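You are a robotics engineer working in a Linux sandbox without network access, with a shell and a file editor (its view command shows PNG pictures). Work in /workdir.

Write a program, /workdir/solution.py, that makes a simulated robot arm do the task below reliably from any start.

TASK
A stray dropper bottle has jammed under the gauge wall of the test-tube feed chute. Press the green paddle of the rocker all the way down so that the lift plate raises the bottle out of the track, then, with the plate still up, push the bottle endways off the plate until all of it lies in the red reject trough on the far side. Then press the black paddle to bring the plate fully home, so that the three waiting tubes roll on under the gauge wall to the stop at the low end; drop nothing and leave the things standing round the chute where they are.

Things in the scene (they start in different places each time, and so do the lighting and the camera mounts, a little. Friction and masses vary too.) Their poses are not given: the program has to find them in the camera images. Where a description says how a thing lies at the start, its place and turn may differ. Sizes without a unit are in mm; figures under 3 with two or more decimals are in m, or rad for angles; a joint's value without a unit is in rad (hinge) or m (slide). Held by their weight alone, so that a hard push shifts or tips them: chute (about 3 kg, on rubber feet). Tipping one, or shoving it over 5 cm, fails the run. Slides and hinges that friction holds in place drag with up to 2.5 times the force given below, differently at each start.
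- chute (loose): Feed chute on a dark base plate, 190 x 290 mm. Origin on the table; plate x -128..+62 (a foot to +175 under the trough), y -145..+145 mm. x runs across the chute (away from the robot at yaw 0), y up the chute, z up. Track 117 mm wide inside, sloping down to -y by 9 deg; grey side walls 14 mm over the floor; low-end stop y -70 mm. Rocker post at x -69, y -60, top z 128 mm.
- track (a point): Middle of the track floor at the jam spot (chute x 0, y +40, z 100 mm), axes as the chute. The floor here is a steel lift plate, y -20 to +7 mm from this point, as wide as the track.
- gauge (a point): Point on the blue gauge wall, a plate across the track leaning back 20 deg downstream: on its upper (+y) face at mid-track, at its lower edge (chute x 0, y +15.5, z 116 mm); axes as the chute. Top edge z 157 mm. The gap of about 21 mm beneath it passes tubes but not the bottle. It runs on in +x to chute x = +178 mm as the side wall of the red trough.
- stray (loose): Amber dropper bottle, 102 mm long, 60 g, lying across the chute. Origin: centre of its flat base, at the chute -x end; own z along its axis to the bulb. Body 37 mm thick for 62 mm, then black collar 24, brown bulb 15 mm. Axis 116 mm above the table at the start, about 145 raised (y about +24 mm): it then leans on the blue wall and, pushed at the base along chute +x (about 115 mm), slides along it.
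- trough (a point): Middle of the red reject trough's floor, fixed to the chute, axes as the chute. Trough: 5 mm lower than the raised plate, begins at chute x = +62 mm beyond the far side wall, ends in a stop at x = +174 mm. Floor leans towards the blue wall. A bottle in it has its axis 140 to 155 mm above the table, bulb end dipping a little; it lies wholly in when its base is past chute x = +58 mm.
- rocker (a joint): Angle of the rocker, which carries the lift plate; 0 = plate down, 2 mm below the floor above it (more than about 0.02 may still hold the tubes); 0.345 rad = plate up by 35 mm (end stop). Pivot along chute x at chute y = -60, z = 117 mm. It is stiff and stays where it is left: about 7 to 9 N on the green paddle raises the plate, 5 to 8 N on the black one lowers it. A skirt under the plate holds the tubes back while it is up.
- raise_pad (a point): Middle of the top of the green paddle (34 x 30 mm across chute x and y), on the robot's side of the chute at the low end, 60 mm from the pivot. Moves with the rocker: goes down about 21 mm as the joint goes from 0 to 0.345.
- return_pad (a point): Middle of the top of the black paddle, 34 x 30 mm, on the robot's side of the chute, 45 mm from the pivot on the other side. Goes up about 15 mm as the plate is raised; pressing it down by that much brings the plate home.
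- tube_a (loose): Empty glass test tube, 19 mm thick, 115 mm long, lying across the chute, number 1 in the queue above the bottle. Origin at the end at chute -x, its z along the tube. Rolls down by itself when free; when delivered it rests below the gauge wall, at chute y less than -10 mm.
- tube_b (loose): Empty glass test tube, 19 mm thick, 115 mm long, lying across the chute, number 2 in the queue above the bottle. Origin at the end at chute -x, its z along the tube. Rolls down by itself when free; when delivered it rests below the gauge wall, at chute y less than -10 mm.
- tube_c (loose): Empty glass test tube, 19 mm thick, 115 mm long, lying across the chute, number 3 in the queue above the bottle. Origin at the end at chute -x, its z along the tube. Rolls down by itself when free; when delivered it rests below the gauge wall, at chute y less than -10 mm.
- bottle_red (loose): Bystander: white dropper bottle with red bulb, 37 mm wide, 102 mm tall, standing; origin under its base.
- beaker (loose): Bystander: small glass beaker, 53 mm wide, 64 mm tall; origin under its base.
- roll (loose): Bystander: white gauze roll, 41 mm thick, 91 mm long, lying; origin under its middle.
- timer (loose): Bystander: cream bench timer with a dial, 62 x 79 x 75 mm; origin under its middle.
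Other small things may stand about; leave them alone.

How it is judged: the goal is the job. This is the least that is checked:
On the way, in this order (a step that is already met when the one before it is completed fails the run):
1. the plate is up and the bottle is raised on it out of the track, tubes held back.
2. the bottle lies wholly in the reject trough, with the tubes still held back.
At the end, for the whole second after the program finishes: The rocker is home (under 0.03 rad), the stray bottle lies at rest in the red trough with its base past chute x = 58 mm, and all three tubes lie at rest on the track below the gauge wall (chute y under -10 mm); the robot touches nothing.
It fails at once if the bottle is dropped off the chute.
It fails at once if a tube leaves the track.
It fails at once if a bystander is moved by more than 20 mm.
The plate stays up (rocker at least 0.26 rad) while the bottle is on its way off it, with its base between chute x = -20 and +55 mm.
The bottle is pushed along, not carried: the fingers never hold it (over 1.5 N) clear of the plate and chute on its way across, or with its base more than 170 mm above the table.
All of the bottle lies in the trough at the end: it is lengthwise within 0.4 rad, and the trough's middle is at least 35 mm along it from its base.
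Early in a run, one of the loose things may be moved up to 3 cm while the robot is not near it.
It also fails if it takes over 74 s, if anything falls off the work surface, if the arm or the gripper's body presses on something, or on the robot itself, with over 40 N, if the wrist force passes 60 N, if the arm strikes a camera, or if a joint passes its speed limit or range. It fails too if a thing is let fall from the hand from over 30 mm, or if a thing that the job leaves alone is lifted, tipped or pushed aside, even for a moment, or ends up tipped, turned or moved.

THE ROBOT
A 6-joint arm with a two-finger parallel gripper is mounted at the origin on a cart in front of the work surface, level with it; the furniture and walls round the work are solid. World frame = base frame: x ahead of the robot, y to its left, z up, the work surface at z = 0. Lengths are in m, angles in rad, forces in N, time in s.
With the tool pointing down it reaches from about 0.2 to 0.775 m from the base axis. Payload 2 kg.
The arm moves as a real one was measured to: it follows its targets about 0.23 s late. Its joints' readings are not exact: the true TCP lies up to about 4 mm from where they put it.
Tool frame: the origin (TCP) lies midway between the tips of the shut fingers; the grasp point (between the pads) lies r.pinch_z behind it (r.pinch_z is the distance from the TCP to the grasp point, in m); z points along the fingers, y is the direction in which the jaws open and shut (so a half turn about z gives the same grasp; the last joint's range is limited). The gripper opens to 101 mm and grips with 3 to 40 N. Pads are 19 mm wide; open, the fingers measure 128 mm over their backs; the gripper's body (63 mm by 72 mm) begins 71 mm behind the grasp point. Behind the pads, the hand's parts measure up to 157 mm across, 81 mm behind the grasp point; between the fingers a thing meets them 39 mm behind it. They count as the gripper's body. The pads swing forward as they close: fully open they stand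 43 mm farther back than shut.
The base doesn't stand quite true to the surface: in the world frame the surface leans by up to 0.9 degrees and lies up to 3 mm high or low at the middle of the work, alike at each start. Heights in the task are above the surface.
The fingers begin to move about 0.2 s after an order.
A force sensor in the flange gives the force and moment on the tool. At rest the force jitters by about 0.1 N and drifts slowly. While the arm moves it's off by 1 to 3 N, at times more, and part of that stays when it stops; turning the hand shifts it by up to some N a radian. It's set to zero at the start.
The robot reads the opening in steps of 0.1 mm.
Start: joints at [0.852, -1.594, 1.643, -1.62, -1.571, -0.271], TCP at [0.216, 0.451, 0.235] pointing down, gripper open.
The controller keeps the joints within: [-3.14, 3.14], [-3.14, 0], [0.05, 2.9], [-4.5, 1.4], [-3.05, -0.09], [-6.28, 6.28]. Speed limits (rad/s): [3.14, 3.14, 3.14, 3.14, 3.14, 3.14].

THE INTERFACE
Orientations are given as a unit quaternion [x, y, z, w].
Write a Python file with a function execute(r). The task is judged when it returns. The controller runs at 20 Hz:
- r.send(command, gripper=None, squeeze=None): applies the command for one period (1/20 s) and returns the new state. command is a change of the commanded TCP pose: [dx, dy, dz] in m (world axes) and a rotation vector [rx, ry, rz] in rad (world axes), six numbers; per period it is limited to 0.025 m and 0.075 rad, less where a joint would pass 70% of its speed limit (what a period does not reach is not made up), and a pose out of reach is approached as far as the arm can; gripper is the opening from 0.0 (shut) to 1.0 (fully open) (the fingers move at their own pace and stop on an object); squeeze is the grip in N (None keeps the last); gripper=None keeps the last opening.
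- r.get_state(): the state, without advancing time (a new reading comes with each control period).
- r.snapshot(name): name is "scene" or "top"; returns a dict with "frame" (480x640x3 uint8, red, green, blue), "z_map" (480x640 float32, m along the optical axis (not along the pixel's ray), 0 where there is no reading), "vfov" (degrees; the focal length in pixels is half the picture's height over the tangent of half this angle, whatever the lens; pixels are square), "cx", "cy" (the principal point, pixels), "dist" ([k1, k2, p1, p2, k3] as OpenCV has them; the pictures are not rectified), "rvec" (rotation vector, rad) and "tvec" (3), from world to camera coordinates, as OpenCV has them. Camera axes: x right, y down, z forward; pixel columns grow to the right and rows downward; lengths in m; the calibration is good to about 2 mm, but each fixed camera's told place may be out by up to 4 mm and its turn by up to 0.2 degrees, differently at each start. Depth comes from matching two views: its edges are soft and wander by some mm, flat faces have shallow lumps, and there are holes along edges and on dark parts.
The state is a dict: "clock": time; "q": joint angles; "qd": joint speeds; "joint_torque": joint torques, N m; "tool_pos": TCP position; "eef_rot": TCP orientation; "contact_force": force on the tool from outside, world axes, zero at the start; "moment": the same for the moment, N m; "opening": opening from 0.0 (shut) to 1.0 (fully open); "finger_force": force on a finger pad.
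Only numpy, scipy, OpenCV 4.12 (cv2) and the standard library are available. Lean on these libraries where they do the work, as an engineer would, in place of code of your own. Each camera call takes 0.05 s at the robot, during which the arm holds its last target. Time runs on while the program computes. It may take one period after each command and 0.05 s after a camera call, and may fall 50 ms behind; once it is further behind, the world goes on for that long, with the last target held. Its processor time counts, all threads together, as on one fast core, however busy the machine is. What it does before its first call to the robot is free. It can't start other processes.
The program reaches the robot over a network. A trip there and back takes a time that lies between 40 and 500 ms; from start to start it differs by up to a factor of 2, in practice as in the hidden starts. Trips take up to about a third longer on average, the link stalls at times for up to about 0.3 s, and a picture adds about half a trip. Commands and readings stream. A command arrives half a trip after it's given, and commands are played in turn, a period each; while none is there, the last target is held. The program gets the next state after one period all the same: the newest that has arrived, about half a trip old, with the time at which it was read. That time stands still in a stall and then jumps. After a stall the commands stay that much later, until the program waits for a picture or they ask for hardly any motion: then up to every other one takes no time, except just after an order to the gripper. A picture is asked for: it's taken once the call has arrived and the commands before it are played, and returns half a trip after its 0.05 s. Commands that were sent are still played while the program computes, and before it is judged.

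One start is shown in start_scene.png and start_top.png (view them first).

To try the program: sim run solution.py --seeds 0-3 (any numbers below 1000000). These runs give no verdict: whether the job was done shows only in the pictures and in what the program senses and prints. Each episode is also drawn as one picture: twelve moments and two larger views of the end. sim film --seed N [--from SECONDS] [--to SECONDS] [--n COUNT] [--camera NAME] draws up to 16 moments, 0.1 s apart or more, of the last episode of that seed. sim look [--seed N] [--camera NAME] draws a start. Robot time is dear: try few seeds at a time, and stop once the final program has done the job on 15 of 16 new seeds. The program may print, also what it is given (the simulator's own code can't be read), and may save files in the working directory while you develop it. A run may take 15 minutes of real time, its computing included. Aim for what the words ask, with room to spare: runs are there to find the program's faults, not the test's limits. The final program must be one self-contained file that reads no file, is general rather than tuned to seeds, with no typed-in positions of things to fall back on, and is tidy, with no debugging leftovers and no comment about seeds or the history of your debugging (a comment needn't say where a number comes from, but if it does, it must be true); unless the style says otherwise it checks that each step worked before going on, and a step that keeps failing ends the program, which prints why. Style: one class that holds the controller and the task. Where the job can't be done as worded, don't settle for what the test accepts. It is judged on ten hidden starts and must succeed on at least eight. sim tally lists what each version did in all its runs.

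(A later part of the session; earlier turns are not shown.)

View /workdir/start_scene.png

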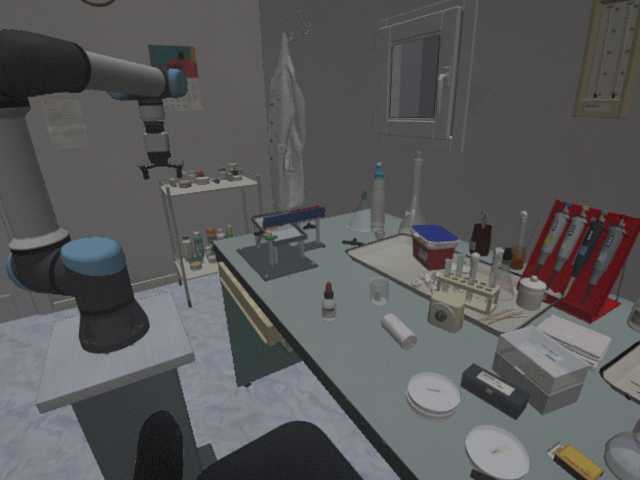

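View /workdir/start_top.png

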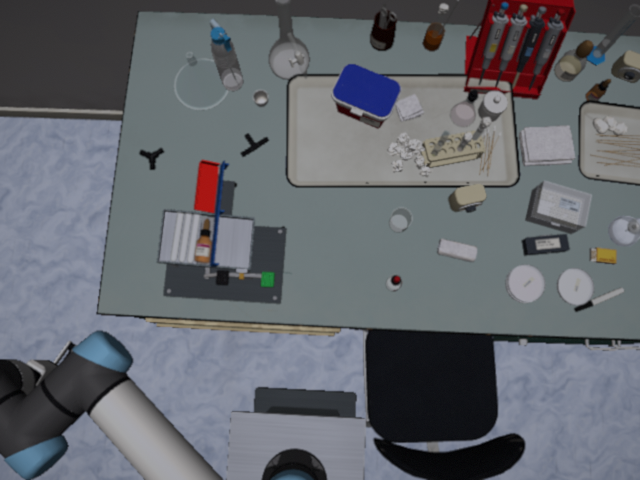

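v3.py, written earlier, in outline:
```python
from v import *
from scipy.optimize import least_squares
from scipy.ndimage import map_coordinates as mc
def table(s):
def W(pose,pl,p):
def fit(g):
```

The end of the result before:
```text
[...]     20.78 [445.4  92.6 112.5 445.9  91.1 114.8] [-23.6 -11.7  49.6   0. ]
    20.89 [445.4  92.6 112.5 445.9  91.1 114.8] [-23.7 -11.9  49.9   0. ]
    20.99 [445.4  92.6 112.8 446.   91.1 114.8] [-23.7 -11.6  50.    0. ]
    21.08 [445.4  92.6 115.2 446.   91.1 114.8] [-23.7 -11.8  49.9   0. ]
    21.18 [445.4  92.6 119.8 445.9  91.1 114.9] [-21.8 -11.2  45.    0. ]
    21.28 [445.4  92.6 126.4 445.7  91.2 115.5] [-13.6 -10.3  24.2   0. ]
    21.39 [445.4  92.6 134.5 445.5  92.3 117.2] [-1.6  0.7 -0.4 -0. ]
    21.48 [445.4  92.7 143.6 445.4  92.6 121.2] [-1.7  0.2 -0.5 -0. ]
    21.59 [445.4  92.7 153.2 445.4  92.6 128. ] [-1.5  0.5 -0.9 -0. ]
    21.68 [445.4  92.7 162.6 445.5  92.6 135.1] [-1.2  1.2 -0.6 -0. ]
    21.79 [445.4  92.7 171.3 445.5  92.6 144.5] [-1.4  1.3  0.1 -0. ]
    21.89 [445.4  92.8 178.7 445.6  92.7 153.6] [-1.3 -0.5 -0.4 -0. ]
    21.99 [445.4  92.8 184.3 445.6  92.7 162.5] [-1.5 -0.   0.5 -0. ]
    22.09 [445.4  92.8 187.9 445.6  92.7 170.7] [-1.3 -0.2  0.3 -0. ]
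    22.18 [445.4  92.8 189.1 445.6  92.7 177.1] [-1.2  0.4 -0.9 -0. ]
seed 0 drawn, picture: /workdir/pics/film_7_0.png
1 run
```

```bash
cd /workdir; cat > v4.py <<'E'
from v3 import *
log,pics,pose,pl=pickle.load(open('data/e1.pkl','rb'))
ims=[]
for k in ['g1','g2','g3']:
    s=pics[k]; u,v=proj(s,[.30,-.42,.33])[0].astype(int)
    im=cv2.resize(cv2.convertScaleAbs(s['frame'][v-120:v+20,u-50:u+50,::-1],alpha=2.2),None,fx=6,fy=6,interpolation=cv2.INTER_CUBIC)
    for z in range(0,100,10):
        q=(proj(s,[.30,-.42,.33+z/1e3])[0]-[u-50,v-120]+.5)*6; cv2.circle(im,q.astype(int),2,(0,0,255),-1)
    ims.append(im)
cv2.imwrite('a.png',np.hstack(ims))
t=np.hstack([pics['l0'][0]['frame'],pics['h']['frame'],pics['l1'][0]['frame']])[...,::-1]
s=pics['l1'][0]; b=rect(s,s['frame'],pose,pl,145)
s=pics['hs']; c=cv2.resize(cv2.convertScaleAbs(s['frame'][160:296,200:328,::-1],alpha=1.6),(960,1020),interpolation=cv2.INTER_CUBIC)
cv2.imwrite('b.png',np.vstack([t,np.hstack([b,c])]))
print(fit({'top':pics['l1']}))
E
python3 v4.py
```

View /workdir/a.png

View /workdir/b.png

View /workdir/pics/film_7_0.png

```text
(array([ 0.5524972 ,  0.19514466, -0.19359115]), array([-1.40268949e-04, -4.92955455e-03, -7.18145612e-05]), [np.float64(-0.0), np.float64(-0.0), np.float64(-0.1), np.float64(-0.1)])
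```

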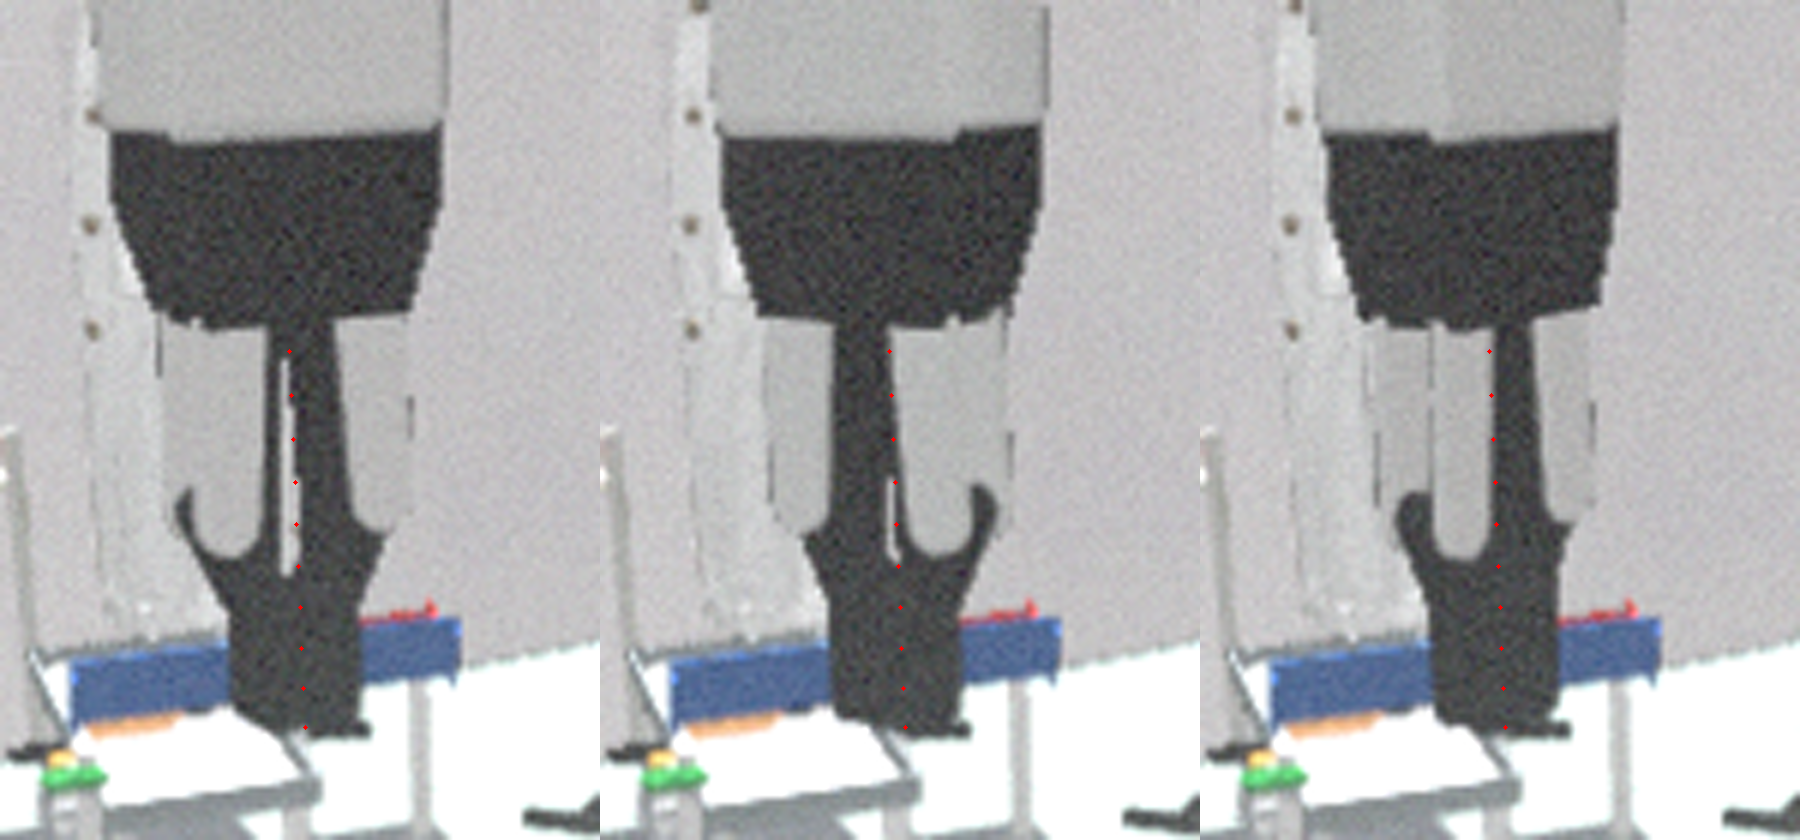

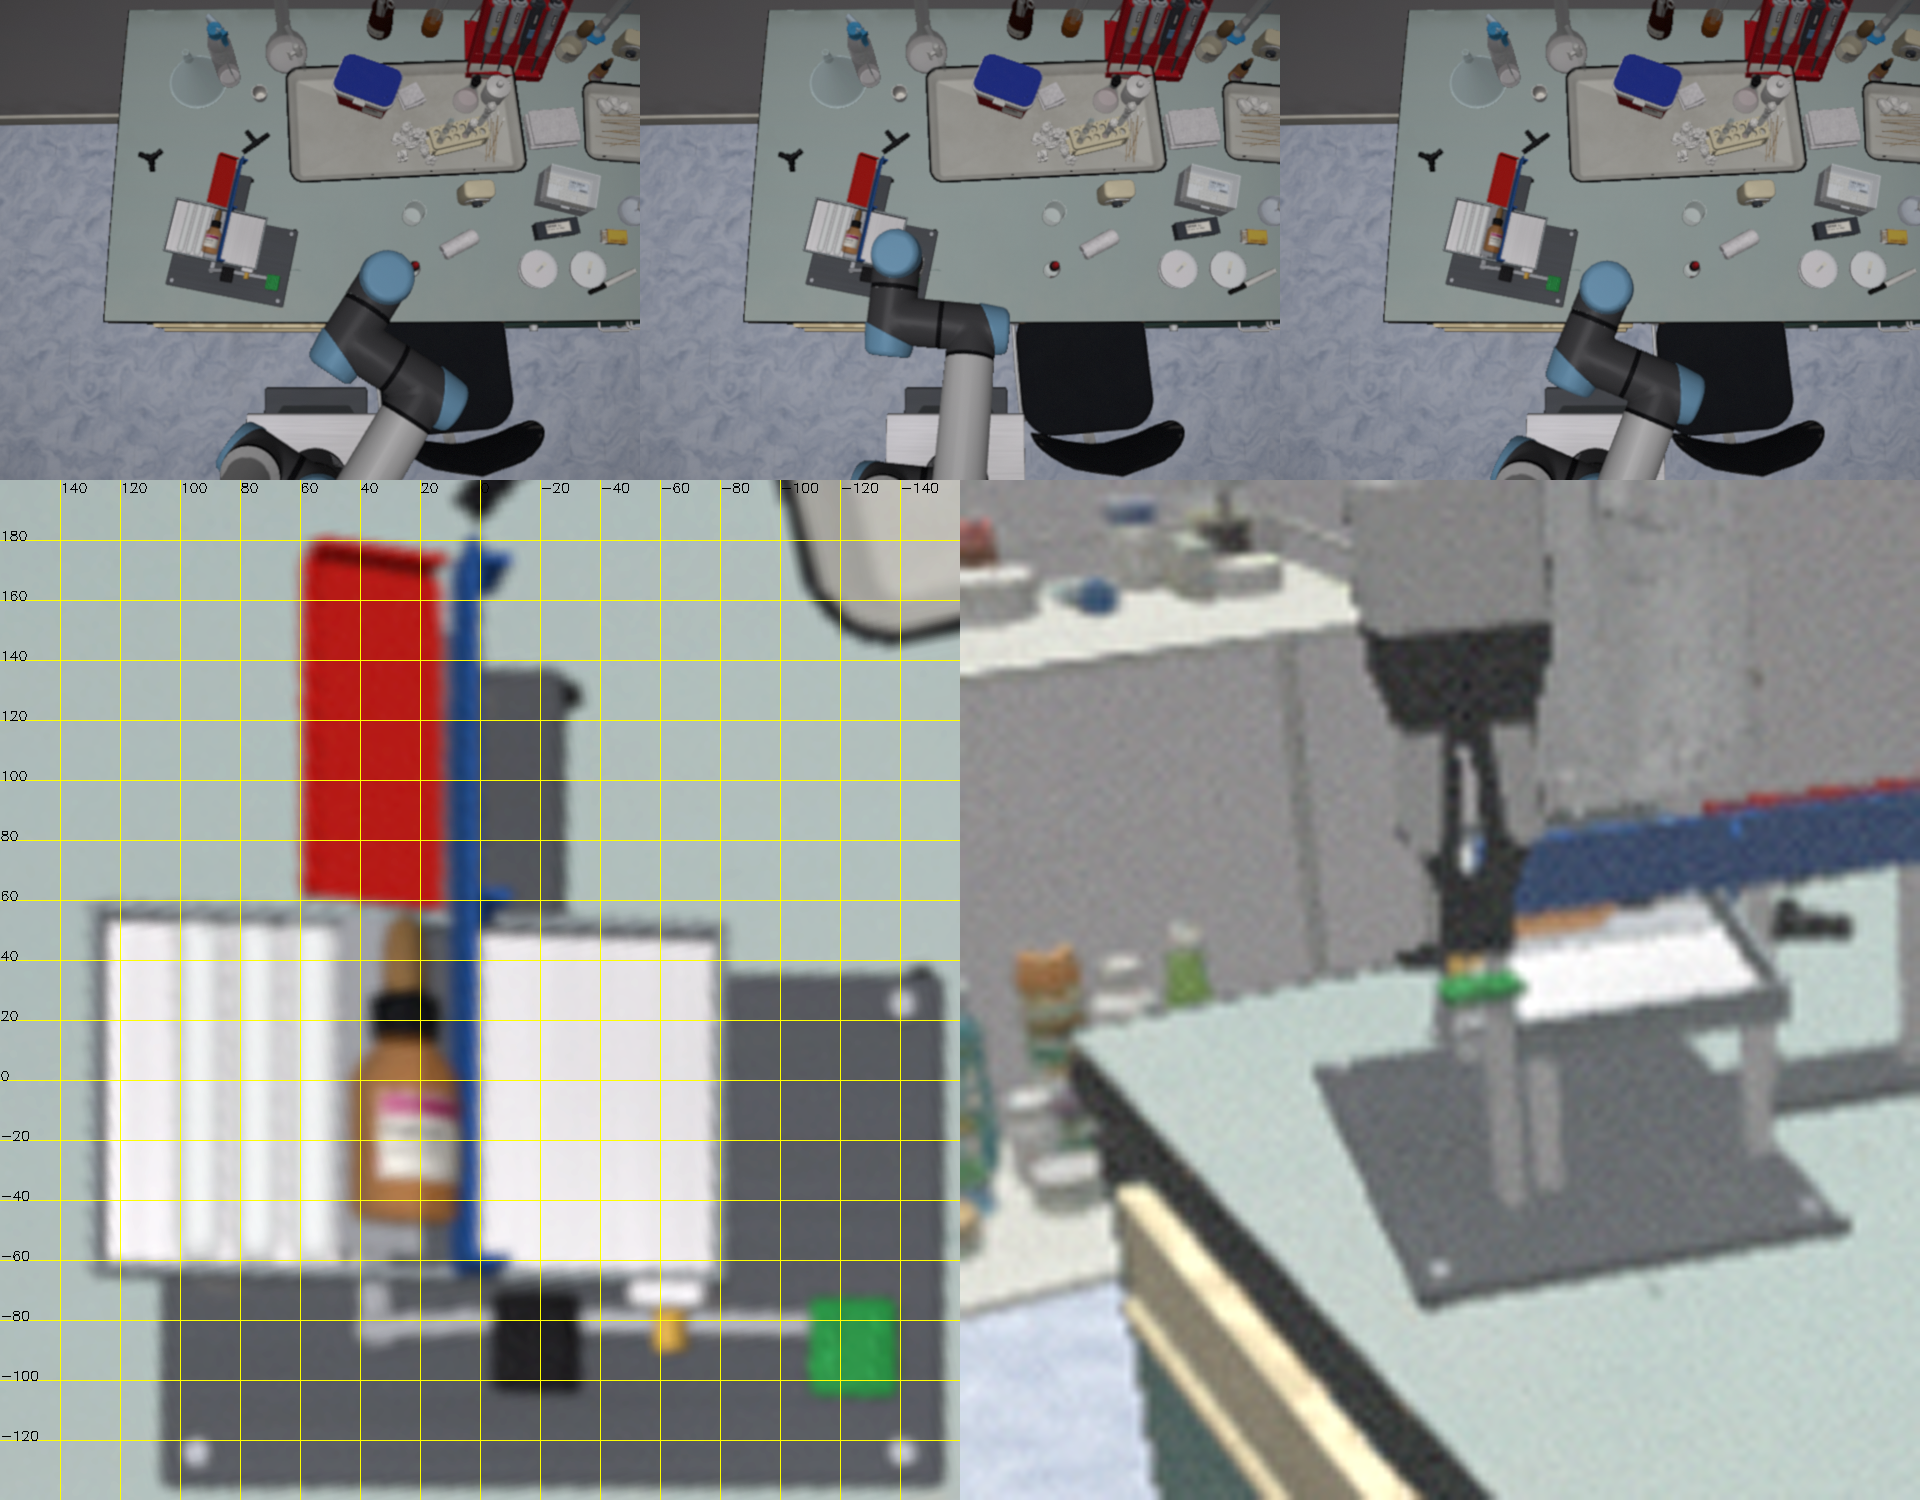

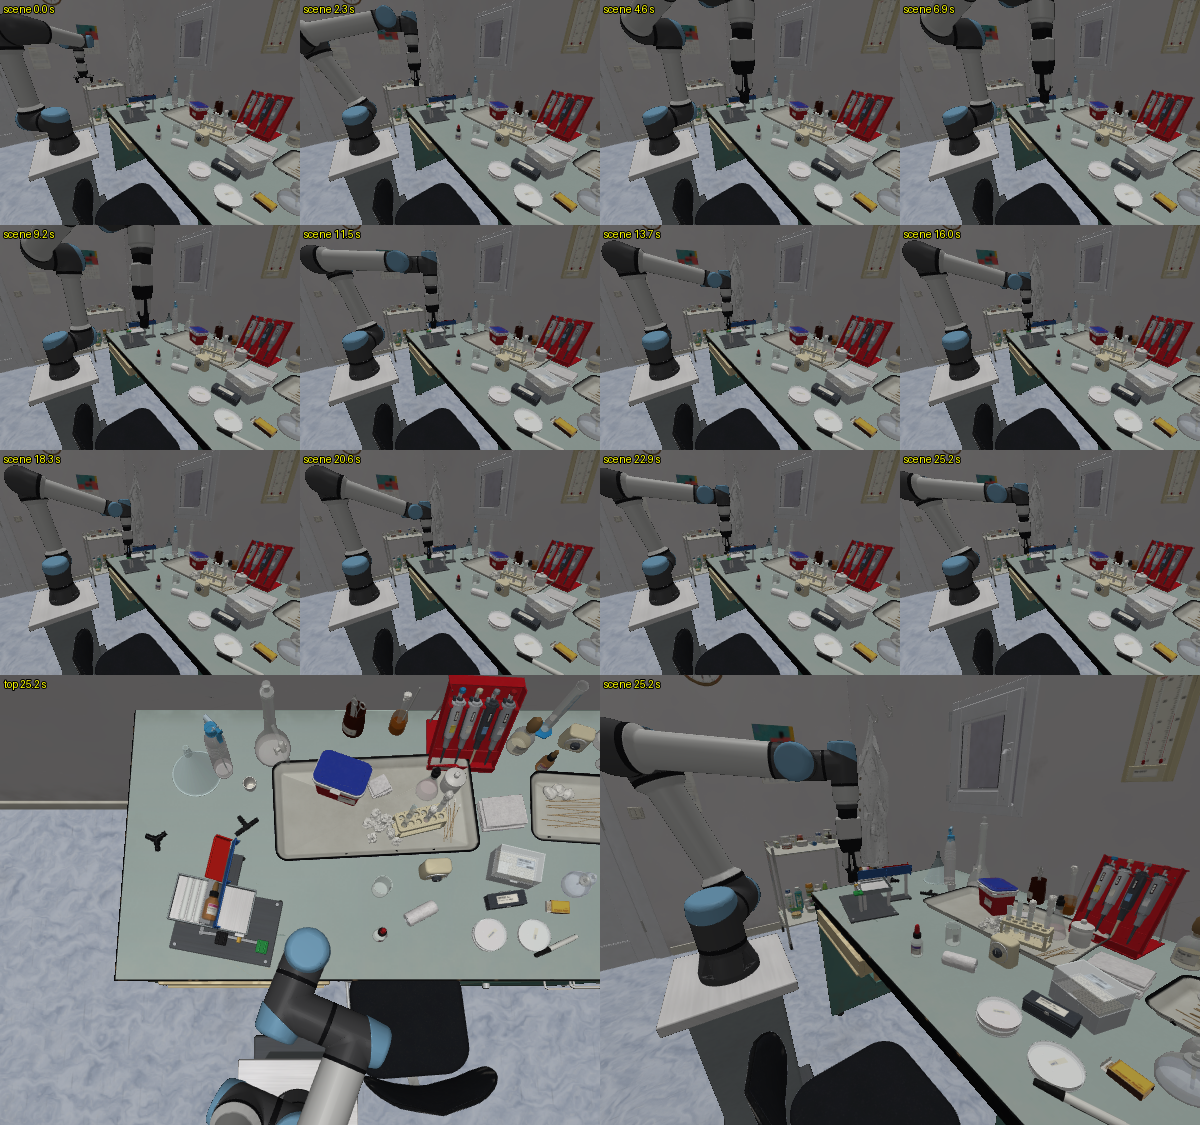

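```bash
cd /workdir; cat > solution.py <<'E'
"""Clear the jammed dropper bottle from the test-tube feed chute.

The top camera locates the chute by its coloured parts and the outline of its base plate.
The shut fingers then press the green paddle, push the bottle into the trough and press
the black paddle. Each step is checked in a new picture before the next one begins.

Units are m, rad, N and s. Places are in the chute's frame unless they are called world.
"""
import cv2
import numpy as np
from scipy.ndimage import map_coordinates, uniform_filter1d
from scipy.optimize import least_squares
from scipy.spatial.transform import Rotation

PERIOD = 0.05
TRIES = 3

# The chute
GREEN_PAD = np.array([-0.085, -0.120, 0.133])    # plate down
TROUGH = np.array([0.120, 0.038, 0.127])
PAD_MID_STROKE_Z = 0.125     # fingertip height half way through the green paddle's stroke
PLATE_TOP_Z = 0.007          # of the base plate
PLATE_EDGES = [              # parts of its outline that show from above: from, to, outward
    ((-0.128, -0.130), (-0.128, 0.130), (-1, 0)),
    ((-0.115, -0.145), (0.045, -0.145), (0, -1)),
    ((0.062, -0.125), (0.062, -0.075), (1, 0)),
    ((-0.115, 0.145), (-0.070, 0.145), (0, 1)),
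]
TUBE_SLOTS_Y = (-0.060, -0.041, -0.022)          # delivered tubes, against the low-end stop

# The paddles: where the fingertips meet them, the way they drift in y per unit of descent,
# the part of the stroke that is surely clear of the end stop, and the hand's turn.
# Over the black paddle the jaws lie along y, which keeps the knuckles off the gauge wall.
PADDLES = {
    "green": dict(touch=(-0.085, -0.119, 0.135), drift=-0.12, free=0.016, turn=np.pi / 2),
    "black": dict(touch=(-0.089, -0.011, 0.133), drift=0.12, free=0.011, turn=0.0),
}

# The bottle and its push
COLLAR_FROM_BASE = 0.068
BOTTLE_AXIS_Y, BOTTLE_AXIS_Z = 0.024, 0.142      # on the raised plate or in the trough
RAISED_TOP_Z = 0.148         # its top is at 0.134 in the track and 0.163 on the raised plate
PUSH_Y, PUSH_Z = 0.028, 0.140
FIRST_PUSH_X = 0.061         # leaves room for the camera's and the arm's errors
GOAL_X = 0.067               # the base is in the trough from 0.062; the bulb stops it at 0.072
ACCEPT_X = 0.064

# The arm
FINGER_HALF = 0.0135         # TCP to the back of a shut finger
TRAVEL_Z = 0.195
PARK_OFFSET = np.array([-0.08, -0.13, 0.0])      # world, from the green paddle; out of the picture
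SERVO_STIFFNESS = 21e3       # N/m


class ChuteClearer:
    """The arm's controller, the vision and the task."""

    def __init__(self, robot):
        self.robot = robot
        self.state = robot.get_state()
        self.target = np.array(self.state["tool_pos"], float)
        self.attitude = Rotation.from_quat(self.state["eef_rot"])
        self.picture = None                      # the one the chute was last located in
        self.origin = self.axes = None           # the chute's frame, as the camera sees it
        self.height_error = 0.0                  # arm's z less camera's z, found by touch
        self.push_error = 0.0                    # bottle's x less fingers' x, found by a push
        self.presses = {}                        # paddle: (height of first touch, last force)

    # ------------------------------------------------------------------ the task

    def run(self):
        self.send(self.target, gripper=0.0, squeeze=40.0)
        self.survey()
        self.step("raise the plate", lambda: self.press("green"), self.raise_fault)
        self.step("push the bottle into the trough", self.push_bottle, self.push_fault)
        self.step("bring the plate home", lambda: self.press("black"), self.home_fault)

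    def step(self, name, action, find_fault):
        """Act, stand back and look; repeat while either of them reports a fault."""
        for _ in range(TRIES):
            fault = action()
            self.park()
            self.survey()
            fault = fault or find_fault()
            if not fault:
                print(f"{self.state['clock']:.1f} s: done: {name}")
                return
            print(f"{self.state['clock']:.1f} s: {name}: {fault}")
        raise RuntimeError(f"could not {name}: {fault}")

    def raise_fault(self):
        if not self.plate_is_up():
            return "the green paddle is not down"
        if self.height_in((-0.035, -0.010), (0.018, 0.034)) < RAISED_TOP_Z:
            return "the bottle is not raised"
        return None

    def push_fault(self):
        if not self.plate_is_up():
            raise RuntimeError("the plate sank during the push")
        base = self.bottle_base()
        return None if base >= ACCEPT_X else f"its base is only at x = {base * 1e3:.0f} mm"

    def home_fault(self):
        if self.plate_is_up():
            return "the green paddle is still down"
        if self.bottle_base() < 0.060:
            raise RuntimeError("the bottle has left the trough")
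        for _ in range(TRIES):
            if self.tubes_delivered() == len(TUBE_SLOTS_Y):
                return None
            self.hold(0.7)
            self.survey()
        return f"only {self.tubes_delivered()} tubes reached the low end"

    def press(self, name):
        """Press a paddle to its end stop. Returns what went wrong, if anything.

        The stop is stiff and the readings come late, so near it the target may lead the
        measured height only by what the paddle's drag needs, and a little more.
        """
        pad = PADDLES[name]
        down = np.array([0.0, pad["drift"], -1.0])
        self.approach(pad["touch"] - 0.018 * down, pad["turn"])
        direction = self.axes @ down
        start = self.target.copy()
        start_z, rest_force = self.state["tool_pos"][2], self.state["contact_force"][2]
        touch_z, earlier_force = self.presses.get(name, (None, 0.0))
        depths, forces = [], []
        command, fault = 0.0, f"no end stop was felt under the {name} paddle"
        while command < 0.055:
            depth = start_z - self.state["tool_pos"][2]
            force = self.state["contact_force"][2] - rest_force
            depths.append(depth)
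            forces.append(force)
            if touch_z is None and force > 3.5:
                touch_z = start_z - depth
            free_depth = np.inf if touch_z is None else start_z - touch_z + pad["free"]
            behind = np.array(depths) < depth - 0.0006
            drag = max(np.array(forces)[behind].max(initial=0.0), earlier_force)
            if depth > free_depth and force > drag + 8.0:
                fault = None
                break
            if force > 36.0:
                fault = None if depth > free_depth else f"the {name} paddle is blocked"
                break
            reach = max(min(depth + 0.006, free_depth), depth + drag / SERVO_STIFFNESS + 0.0007)
            command += np.clip(reach - command, 0.00002, 0.0007)
            self.send(start + command * direction)
        stop_z = start_z - depth
        self.send(start + (depth - 0.002) * direction)
        self.move(start, speed=0.12)
        if not fault:
            if name == "green" and name not in self.presses:
                seen_z = self.to_world([*pad["touch"][:2], PAD_MID_STROKE_Z])[2]
                self.height_error = (touch_z + stop_z) / 2 - seen_z
            self.presses[name] = (touch_z, force - 4.0)
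            print(f"{name} paddle: {(touch_z - stop_z) * 1e3:.1f} mm, drag {drag:.0f} N")
        return fault

    def push_bottle(self):
        """Push the bottle by its base along the gauge wall. Returns what went wrong, if anything.

        The first push stops short. Where the bottle then lies tells the error between the
        arm and the camera, so that a second push can finish without ramming the end stop.
        """
        base = self.bottle_base()
        first = base < 0.0
        goal = FIRST_PUSH_X if first else GOAL_X
        if not first:
            self.push_error = np.clip(base - self.pushed_to, -0.015, 0.015)

        def fingers_behind(x, z=PUSH_Z):
            return np.array([x - self.push_error - FINGER_HALF, PUSH_Y, z])

        entry = base - (0.016 if first else 0.008)
        self.approach(fingers_behind(entry, 0.175), np.pi / 2)
        rest_force = np.array(self.state["contact_force"])
        legs = [(entry, 0.05), (max(entry, goal - 0.012), 0.045), (goal, 0.015)]
        clear = all(self.move(self.to_arm(fingers_behind(x)), speed=speed, guard=rest_force)
                    for x, speed in legs) and self.settle(guard=rest_force)
        self.pushed_to = goal - self.push_error
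        reached = self.target if clear else np.array(self.state["tool_pos"])
        self.move(reached - 0.006 * self.axes[:, 0], speed=0.06)
        if not clear and self.to_chute(reached)[0] + FINGER_HALF < goal - 0.012:
            return "the fingers met resistance"
        return None

    def approach(self, place, turn):
        """Come to rest at a place over the chute, making sure that it has not been moved."""
        for _ in range(TRIES):
            yaw = np.arctan2(self.axes[1, 0], self.axes[0, 0]) + turn
            attitude = Rotation.from_euler("xz", [np.pi, yaw])
            self.move(self.to_arm([place[0], place[1], TRAVEL_Z]), attitude)
            if self.chute_unmoved():
                self.move(self.to_arm(place), speed=0.12)
                self.settle()
                return
            print("the scene has changed: looking again")
            self.park()
            self.survey()
        raise RuntimeError("the chute does not stay where it was seen")

    def park(self):
        """Rise clear of the chute and step out of the camera's view of it."""
        over_pad = self.to_arm([*GREEN_PAD[:2], TRAVEL_Z])
        self.move([*self.target[:2], over_pad[2]], speed=0.2)
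        self.move(over_pad + PARK_OFFSET)
        self.hold(0.3)

    # ------------------------------------------------------------------ motion

    def send(self, position, turn=(0.0, 0.0, 0.0), **grip):
        position = np.array(position, float)
        self.state = self.robot.send([*(position - self.target), *turn], **grip)
        self.target = position

    def hold(self, seconds):
        for _ in range(round(seconds / PERIOD)):
            self.send(self.target)

    def touching(self, guard):
        return guard is not None and np.linalg.norm(self.state["contact_force"] - guard) > 8.0

    def move(self, goal, attitude=None, speed=0.35, guard=None):
        """Straight, eased move. Given the force at rest as guard, returns False on a contact."""
        start, shift = self.target, np.asarray(goal) - self.target
        attitude = self.attitude if attitude is None else attitude
        turn = (attitude * self.attitude.inv()).as_rotvec()
        duration = np.pi / 2 * max(np.linalg.norm(shift) / speed, np.linalg.norm(turn) / 1.3)
        shares = (1 - np.cos(np.linspace(0, np.pi, int(duration / PERIOD) + 4))) / 2
        for share, increment in zip(shares[1:], np.diff(shares)):
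            self.send(start + share * shift, increment * turn)
            if self.touching(guard):
                return False
        self.attitude = attitude
        return True

    def settle(self, guard=None):
        """Wait until the arm rests on its target. Returns False on a guarded contact."""
        for _ in range(40):
            before = self.state
            self.send(self.target)
            if self.touching(guard):
                return False
            position = self.state["tool_pos"]
            if (self.state["clock"] > before["clock"]
                    and np.linalg.norm(position - before["tool_pos"]) < 0.00005
                    and np.linalg.norm(position - self.target) < 0.0015):
                return True
        raise RuntimeError("the arm does not reach its target")

    # ------------------------------------------------------------------ frames

    def to_world(self, points):
        return np.asarray(points) @ self.axes.T + self.origin

    def to_arm(self, point):
        return self.to_world(point) + [0.0, 0.0, self.height_error]

    def to_chute(self, points):
        return (points - self.origin) @ self.axes

    def place_chute(self, xy, yaw, table):
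        """Stand the chute's frame on the table, the plane z = table . (x, y, 1)."""
        tilt = Rotation.from_rotvec([table[1], -table[0], 0.0])
        self.axes = (tilt * Rotation.from_euler("z", yaw)).as_matrix()
        self.origin = np.array([*xy, table @ [*xy, 1.0]])

    # ------------------------------------------------------------------ vision

    def take_picture(self):
        """A picture from the top camera, with each pixel's world point (NaN without depth)."""
        picture = dict(self.robot.snapshot("top"))
        rows, columns = picture["z_map"].shape
        focal = rows / 2 / np.tan(np.radians(picture["vfov"]) / 2)
        picture["K"] = np.array([[focal, 0, picture["cx"]], [0, focal, picture["cy"]], [0, 0, 1]])
        rays, _ = cv2.initInverseRectificationMap(
            picture["K"], picture["dist"], None, np.eye(3), (columns, rows), cv2.CV_32FC2)
        depth = np.where(picture["z_map"] > 0, picture["z_map"], np.nan)[..., None]
        in_camera = np.dstack([rays * depth, depth])
        picture["points"] = (in_camera - picture["tvec"]) @ cv2.Rodrigues(picture["rvec"])[0]
        return picture

    def project(self, points):
        picture = self.picture
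        return cv2.projectPoints(self.to_world(points).reshape(-1, 3), picture["rvec"],
                                 picture["tvec"], picture["K"], picture["dist"])[0][:, 0]

    def sample(self, image, points):
        """The values of a one-channel image where an array of points shows in it."""
        values = map_coordinates(image, self.project(points).T[::-1], order=1, output=float)
        return values.reshape(points.shape[:-1])

    def survey(self):
        """Locate the chute in a new picture."""
        for _ in range(TRIES):
            self.picture = self.take_picture()
            if any(self.fit_outline(*guess) for guess in self.chute_guesses()):
                return
            self.hold(0.3)
        raise RuntimeError("the chute cannot be found in the top camera's picture")

    def blobs(self, mask, least_pixels):
        """World middles of the mask's patches that lie about as high as the track."""
        points = self.picture["points"]
        mask = mask & (np.abs(points[..., 2] - 0.12) < 0.05)
        joined = cv2.dilate(mask.astype(np.uint8), np.ones((5, 5), np.uint8))
        _, labels = cv2.connectedComponents(joined)
        labels, points = labels[mask], points[mask]
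        return [np.median(points[labels == label], axis=0)
                for label in np.flatnonzero(np.bincount(labels) >= least_pixels)]

    def chute_guesses(self):
        """Rough poses, from green and red patches as far apart as the paddle and the trough."""
        red, green, blue = np.moveaxis(self.picture["frame"].astype(np.float32), 2, 0)
        pads = self.blobs((green > 1.5 * red) & (green > 1.25 * blue) & (green > 40), 30)
        troughs = self.blobs((red > 2.8 * green) & (red > 2.8 * blue) & (red > 50), 120)
        span = (TROUGH - GREEN_PAD)[:2]
        for pad in pads:
            for trough in troughs:
                seen = (trough - pad)[:2]
                if abs(np.linalg.norm(seen) - np.linalg.norm(span)) < 0.035:
                    yaw = np.arctan2(seen[1], seen[0]) - np.arctan2(span[1], span[0])
                    yield (pad - Rotation.from_euler("z", yaw).apply(GREEN_PAD))[:2], yaw

    def fit_table(self, xy):
        points = self.picture["points"][::4, ::4].reshape(-1, 3)
        distance = np.linalg.norm(points[:, :2] - xy, axis=1)
        points = points[(distance > 0.17) & (distance < 0.40) & (np.abs(points[:, 2]) < 0.02)]
        terms = np.column_stack([points[:, :2], np.ones(len(points))])
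        return least_squares(lambda plane: terms @ plane - points[:, 2], np.zeros(3),
                             loss="cauchy", f_scale=0.002).x

    def fit_outline(self, xy, yaw):
        """Refine a rough pose on the dark base plate's edges; True if they match."""
        table = self.fit_table(xy)
        grey = cv2.cvtColor(self.picture["frame"], cv2.COLOR_RGB2GRAY)
        edges = np.array([[*point, PLATE_TOP_Z, *outward, 0.0]
                          for a, b, outward in PLATE_EDGES for point in np.linspace(a, b, 16)])
        points, normals = edges[:, :3], edges[:, 3:]
        terms = np.column_stack([normals[:, :2], np.cross(points, normals)[:, 2]])
        self.place_chute(xy, yaw, table)
        for width in (0.020, 0.012, 0.007, 0.006):
            across = np.linspace(-width, width, 41)
            profiles = self.sample(grey, points[:, None] + normals[:, None] * across[:, None])
            weights = np.maximum(np.diff(profiles), 0.0) ** 2 + 1e-6
            offsets = weights @ (across[1:] + across[:-1]) / 2 / weights.sum(axis=1)
            fit = least_squares(lambda change: terms @ change - offsets, np.zeros(3),
                                loss="soft_l1", f_scale=0.001)
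            yaw += fit.x[2]
            self.place_chute(self.to_world([*fit.x[:2], 0.0])[:2], yaw, table)
        matched = (np.abs(fit.fun) < 0.0025) & (profiles[:, -1] > 1.25 * profiles[:, 0])
        return matched.mean() > 0.65

    def chute_unmoved(self):
        """Whether what the arm leaves in view of the chute looks as in the last survey."""
        now = self.take_picture()
        corners = np.array([(x, y, z) for x in (-0.13, 0.18) for y in (-0.15, 0.15)
                            for z in (0.0, 0.15)])
        region = np.zeros(now["z_map"].shape, np.uint8)
        cv2.fillConvexPoly(region, cv2.convexHull(self.project(corners).astype(np.int32)), 1)
        arm = (now["points"][..., 2] > 0.18) | (self.picture["points"][..., 2] > 0.18)
        arm = cv2.dilate(arm.astype(np.uint8), np.ones((17, 17), np.uint8))
        visible = (region > 0) & (arm == 0) & (now["z_map"] > 0)
        changed = cv2.absdiff(now["frame"], self.picture["frame"]).max(axis=2) > 35
        return changed[visible].mean() < 0.025

    def height_in(self, x_range, y_range):
        """Median height of what stands on the chute within a rectangle; NaN if nothing does."""
        x, y, z = self.to_chute(self.picture["points"].reshape(-1, 3)).T
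        inside = ((x > x_range[0]) & (x < x_range[1]) & (y > y_range[0]) & (y < y_range[1])
                  & (z > 0.06))
        return np.median(z[inside]) if inside.any() else np.nan

    def plate_is_up(self):
        x, y, z = GREEN_PAD
        return self.height_in((x - 0.009, x + 0.009), (y - 0.008, y + 0.008)) < z - 0.012

    def bottle_base(self):
        """The x of the raised bottle's base, found from its black collar."""
        along = np.arange(-0.005, 0.160, 0.0005)
        across = BOTTLE_AXIS_Y + np.linspace(-0.005, 0.006, 7)
        x, y = np.meshgrid(along, across, indexing="ij")
        strip = np.dstack([x, y, np.full_like(x, BOTTLE_AXIS_Z)])
        profile = self.sample(self.picture["frame"].max(axis=2), strip).mean(axis=1)
        darkest = np.argmin(uniform_filter1d(profile, 24))
        if profile[darkest] > 0.4 * np.median(profile):
            raise RuntimeError("the bottle is neither on the plate nor in the trough")
        near = np.abs(along - along[darkest]) < 0.012
        collar = near & (profile < 0.75 * profile[darkest] + 0.25 * np.median(profile))
        return along[collar].mean() - COLLAR_FROM_BASE

    def tubes_delivered(self):
        """How many of the places at the low end stand higher than the track's floor."""
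        return sum(self.height_in((-0.04, 0.04), (y - 0.005, y + 0.005))
                   > 0.100 + (y - 0.040) * np.tan(np.radians(9)) + 0.007 for y in TUBE_SLOTS_Y)


def execute(r):
    try:
        ChuteClearer(r).run()
    except RuntimeError as error:
        print(f"stopped: {error}")
E
cat > off.py <<'E'
import pickle,glob,time,numpy as np, solution as S
class F:
    def __init__(s,p): s.p=p
    def get_state(s): return dict(tool_pos=np.zeros(3),eef_rot=[1,0,0,0])
    def snapshot(s,n): return s.p
    def send(s,*a,**k): return s.get_state()
def test(p,raised=False):
    c=S.ChuteClearer(F(p)); t=time.process_time(); c.survey(); t=time.process_time()-t
    print(c.origin.round(4),round(np.arctan2(c.axes[1,0],c.axes[0,0]),4),'t %.2f'%t,'up',c.plate_is_up(),round(c.height_in((-.094,-.076),(-.128,-.112)),4),'top',round(c.height_in((-0.035, -0.010), (0.018, 0.034)),4),'tubes',c.tubes_delivered(), c.bottle_base().round(4) if raised else '')
    return c
if __name__=='__main__':
  for f in sorted(glob.glob('data/g_*')):
    g=pickle.load(open(f,'rb')); c=test(g['top'][0]); c.robot.p=g['top'][1]; print(c.chute_unmoved())
  log,pics,pose,pl=pickle.load(open('data/e1.pkl','rb'))
  c=test(pics['l0'][0]); c.robot.p=pics['h']; print(c.chute_unmoved())
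  for sh in (1,2,3):
    c.robot.p=dict(pics['h'],frame=np.roll(pics['h']['frame'],sh,0)); print(sh,c.chute_unmoved())
  test(pics['l1'][0],True)
E
OMP_NUM_THREADS=1 python3 off.py
```

```text
[ 0.561   0.1741 -0.0018] 0.3226 t 0.21 up False 0.1323 top 0.133 tubes 0 
True
[ 0.5528  0.1954 -0.0021] -0.1939 t 0.20 up False 0.1345 top 0.1287 tubes 0 
True
[0.5811 0.0746 0.0011] 0.1204 t 0.16 up False 0.1339 top 0.1326 tubes 0 
True
[0.544  0.1839 0.0079] -0.1526 t 0.13 up False 0.1295 top 0.1333 tubes 0 
True
[0.5547 0.1761 0.0012] 0.2183 t 0.13 up False 0.1333 top 0.1289 tubes 0 
True
[ 0.5243  0.2917 -0.0045] -0.0457 t 0.12 up False 0.1331 top 0.1325 tubes 0 
True
[ 0.5528  0.1954 -0.0023] -0.194 t 0.14 up False 0.135 top 0.1294 tubes 0 
True
1 True
2 False
3 False
[ 0.5528  0.1954 -0.0022] -0.1941 t 0.13 up True 0.1135 top 0.1626 tubes 0 -0.045
```

```bash
cd /workdir; sed -i 's/if self.height_in((-0.035, -0.010), (0.018, 0.034)) < RAISED_TOP_Z:/if not self.height_in((-0.035, -0.010), (0.018, 0.034)) > RAISED_TOP_Z:/' solution.py
cat > tail.py <<'E'

import pickle, time
class Dbg(ChuteClearer):
    log=[]; pics=[]
    def send(self,*a,**k):
        super().send(*a,**k); s=self.state
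        if self.origin is not None: self.log.append(np.r_[s['clock'],self.to_chute(self.target)*1e3,self.to_chute(s['tool_pos'])*1e3,s['contact_force']@self.axes])
    def survey(self):
        super().survey(); self.pics.append(({k:v for k,v in self.picture.items() if k!='points'},self.origin,self.axes))
        try: b=self.bottle_base()*1e3
        except RuntimeError: b=np.nan
        print('  survey %.1f'%self.state['clock'],(self.origin*1e3).round(1),'yaw %.3f'%np.arctan2(self.axes[1,0],self.axes[0,0]),'pad %.0f'%(1e3*self.height_in((-.094,-.076),(-.128,-.112))),'base %.1f'%b,'tubes',[round(1e3*(self.height_in((-0.04, 0.04), (y - 0.005, y + 0.005))-0.100 - (y - 0.040) *.158)) for y in TUBE_SLOTS_Y],'dz %.1f dx %.1f'%(self.height_error*1e3,self.push_error*1e3))
def execute(r):
    c=Dbg(r)
    try: c.run()
    except RuntimeError as e: print('stopped:',e)
    n='data/r_%d.pkl'%(c.pics[0][1][0]*1e5); print(n); pickle.dump((np.array(c.log),c.pics),open(n,'wb'))
E
cat solution.py tail.py > dbg.py; sim run dbg.py --seeds 0-2
```

```text
seed 0: ran (47.29 s, 0.12 s of it while the program computed)
  peaks (forces smoothed over 0.04 s; joint_speed as a share of its limit): {'wrist_N': 25.81, 'joint_speed': 0.53}
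  printed:
      survey 0.0 [552.9 195.5  -2.4] yaw -0.194 pad 133 base -51.0 tubes [-3, -3, -1] dz 0.0 dx 0.0
    green paddle: 21.0 mm, drag 14 N
      survey 11.3 [552.8 195.4  -2. ] yaw -0.194 pad 113 base -45.5 tubes [-4, -2, -2] dz 3.6 dx 0.0
    11.3 s: done: raise the plate
      survey 24.1 [552.8 195.4  -2.3] yaw -0.194 pad 112 base 62.0 tubes [-3, -2, 0] dz 3.6 dx 0.0
    24.1 s: push the bottle into the trough: its base is only at x = 62 mm
      survey 33.0 [552.8 195.4  -2.2] yaw -0.194 pad 113 base 69.2 tubes [-4, -2, 0] dz 3.6 dx 1.0
    33.0 s: done: push the bottle into the trough
    black paddle: 17.4 mm, drag 12 N
      survey 45.7 [552.8 195.4  -1.9] yaw -0.194 pad 134 base 68.7 tubes [11, 12, 12] dz 3.6 dx 1.0
    45.7 s: done: bring the plate home
    data/r_55286.pkl
seed 1: ran (49.98 s, 0.11 s of it while the program computed)
  peaks (forces smoothed over 0.04 s; joint_speed as a share of its limit): {'wrist_N': 28.84, 'joint_speed': 0.51}
  printed:
      survey 0.0 [561.  174.   -1.6] yaw 0.323 pad 132 base -58.0 tubes [-3, -3, -4] dz 0.0 dx 0.0
    green paddle: 19.6 mm, drag 18 N
      survey 12.3 [560.9 174.   -1.5] yaw 0.323 pad 111 base -50.0 tubes [-4, -5, -4] dz 2.6 dx 0.0
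    12.3 s: done: raise the plate
      survey 25.1 [560.9 174.   -1.4] yaw 0.322 pad 110 base 58.0 tubes [-4, -4, -5] dz 2.6 dx 0.0
    25.1 s: push the bottle into the trough: its base is only at x = 58 mm
      survey 34.4 [560.9 174.   -1.6] yaw 0.322 pad 111 base 69.0 tubes [-4, -4, -4] dz 2.6 dx -3.0
    34.4 s: done: push the bottle into the trough
    black paddle: 18.4 mm, drag 13 N
      survey 48.4 [560.9 174.   -1.6] yaw 0.323 pad 133 base 68.7 tubes [13, 12, 11] dz 2.6 dx -3.0
    48.4 s: done: bring the plate home
    data/r_56095.pkl
seed 2: ran (50.1 s, 0.07 s of it while the program computed)
  peaks (forces smoothed over 0.04 s; joint_speed as a share of its limit): {'wrist_N': 22.99, 'joint_speed': 0.54}
  printed:
      survey 0.0 [543.9 183.8   8.2] yaw -0.152 pad 131 base -53.8 tubes [-2, -3, -4] dz 0.0 dx 0.0
    green paddle: 21.8 mm, drag 11 N
      survey 13.1 [543.9 183.8   8.4] yaw -0.153 pad 110 base -48.0 tubes [-3, -4, -2] dz -6.6 dx 0.0
    13.1 s: done: raise the plate
      survey 26.0 [543.9 183.8   8.4] yaw -0.152 pad 108 base 59.0 tubes [-3, -4, -2] dz -6.6 dx 0.0
    26.0 s: push the bottle into the trough: its base is only at x = 59 mm
      survey 35.5 [543.9 183.9   7.9] yaw -0.152 pad 110 base 69.5 tubes [-3, -4, -3] dz -6.6 dx -2.0
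    35.5 s: done: push the bottle into the trough
    black paddle: 17.2 mm, drag 8 N
      survey 48.4 [543.9 183.8   8. ] yaw -0.153 pad 133 base 69.5 tubes [13, 12, 13] dz -6.6 dx -2.0
    48.4 s: done: bring the plate home
    data/r_54390.pkl
seed 0 drawn, picture: /workdir/pics/film_10_0.png
seed 1 drawn, picture: /workdir/pics/film_10_1.png
seed 2 drawn, picture: /workdir/pics/film_10_2.png
3 run
```

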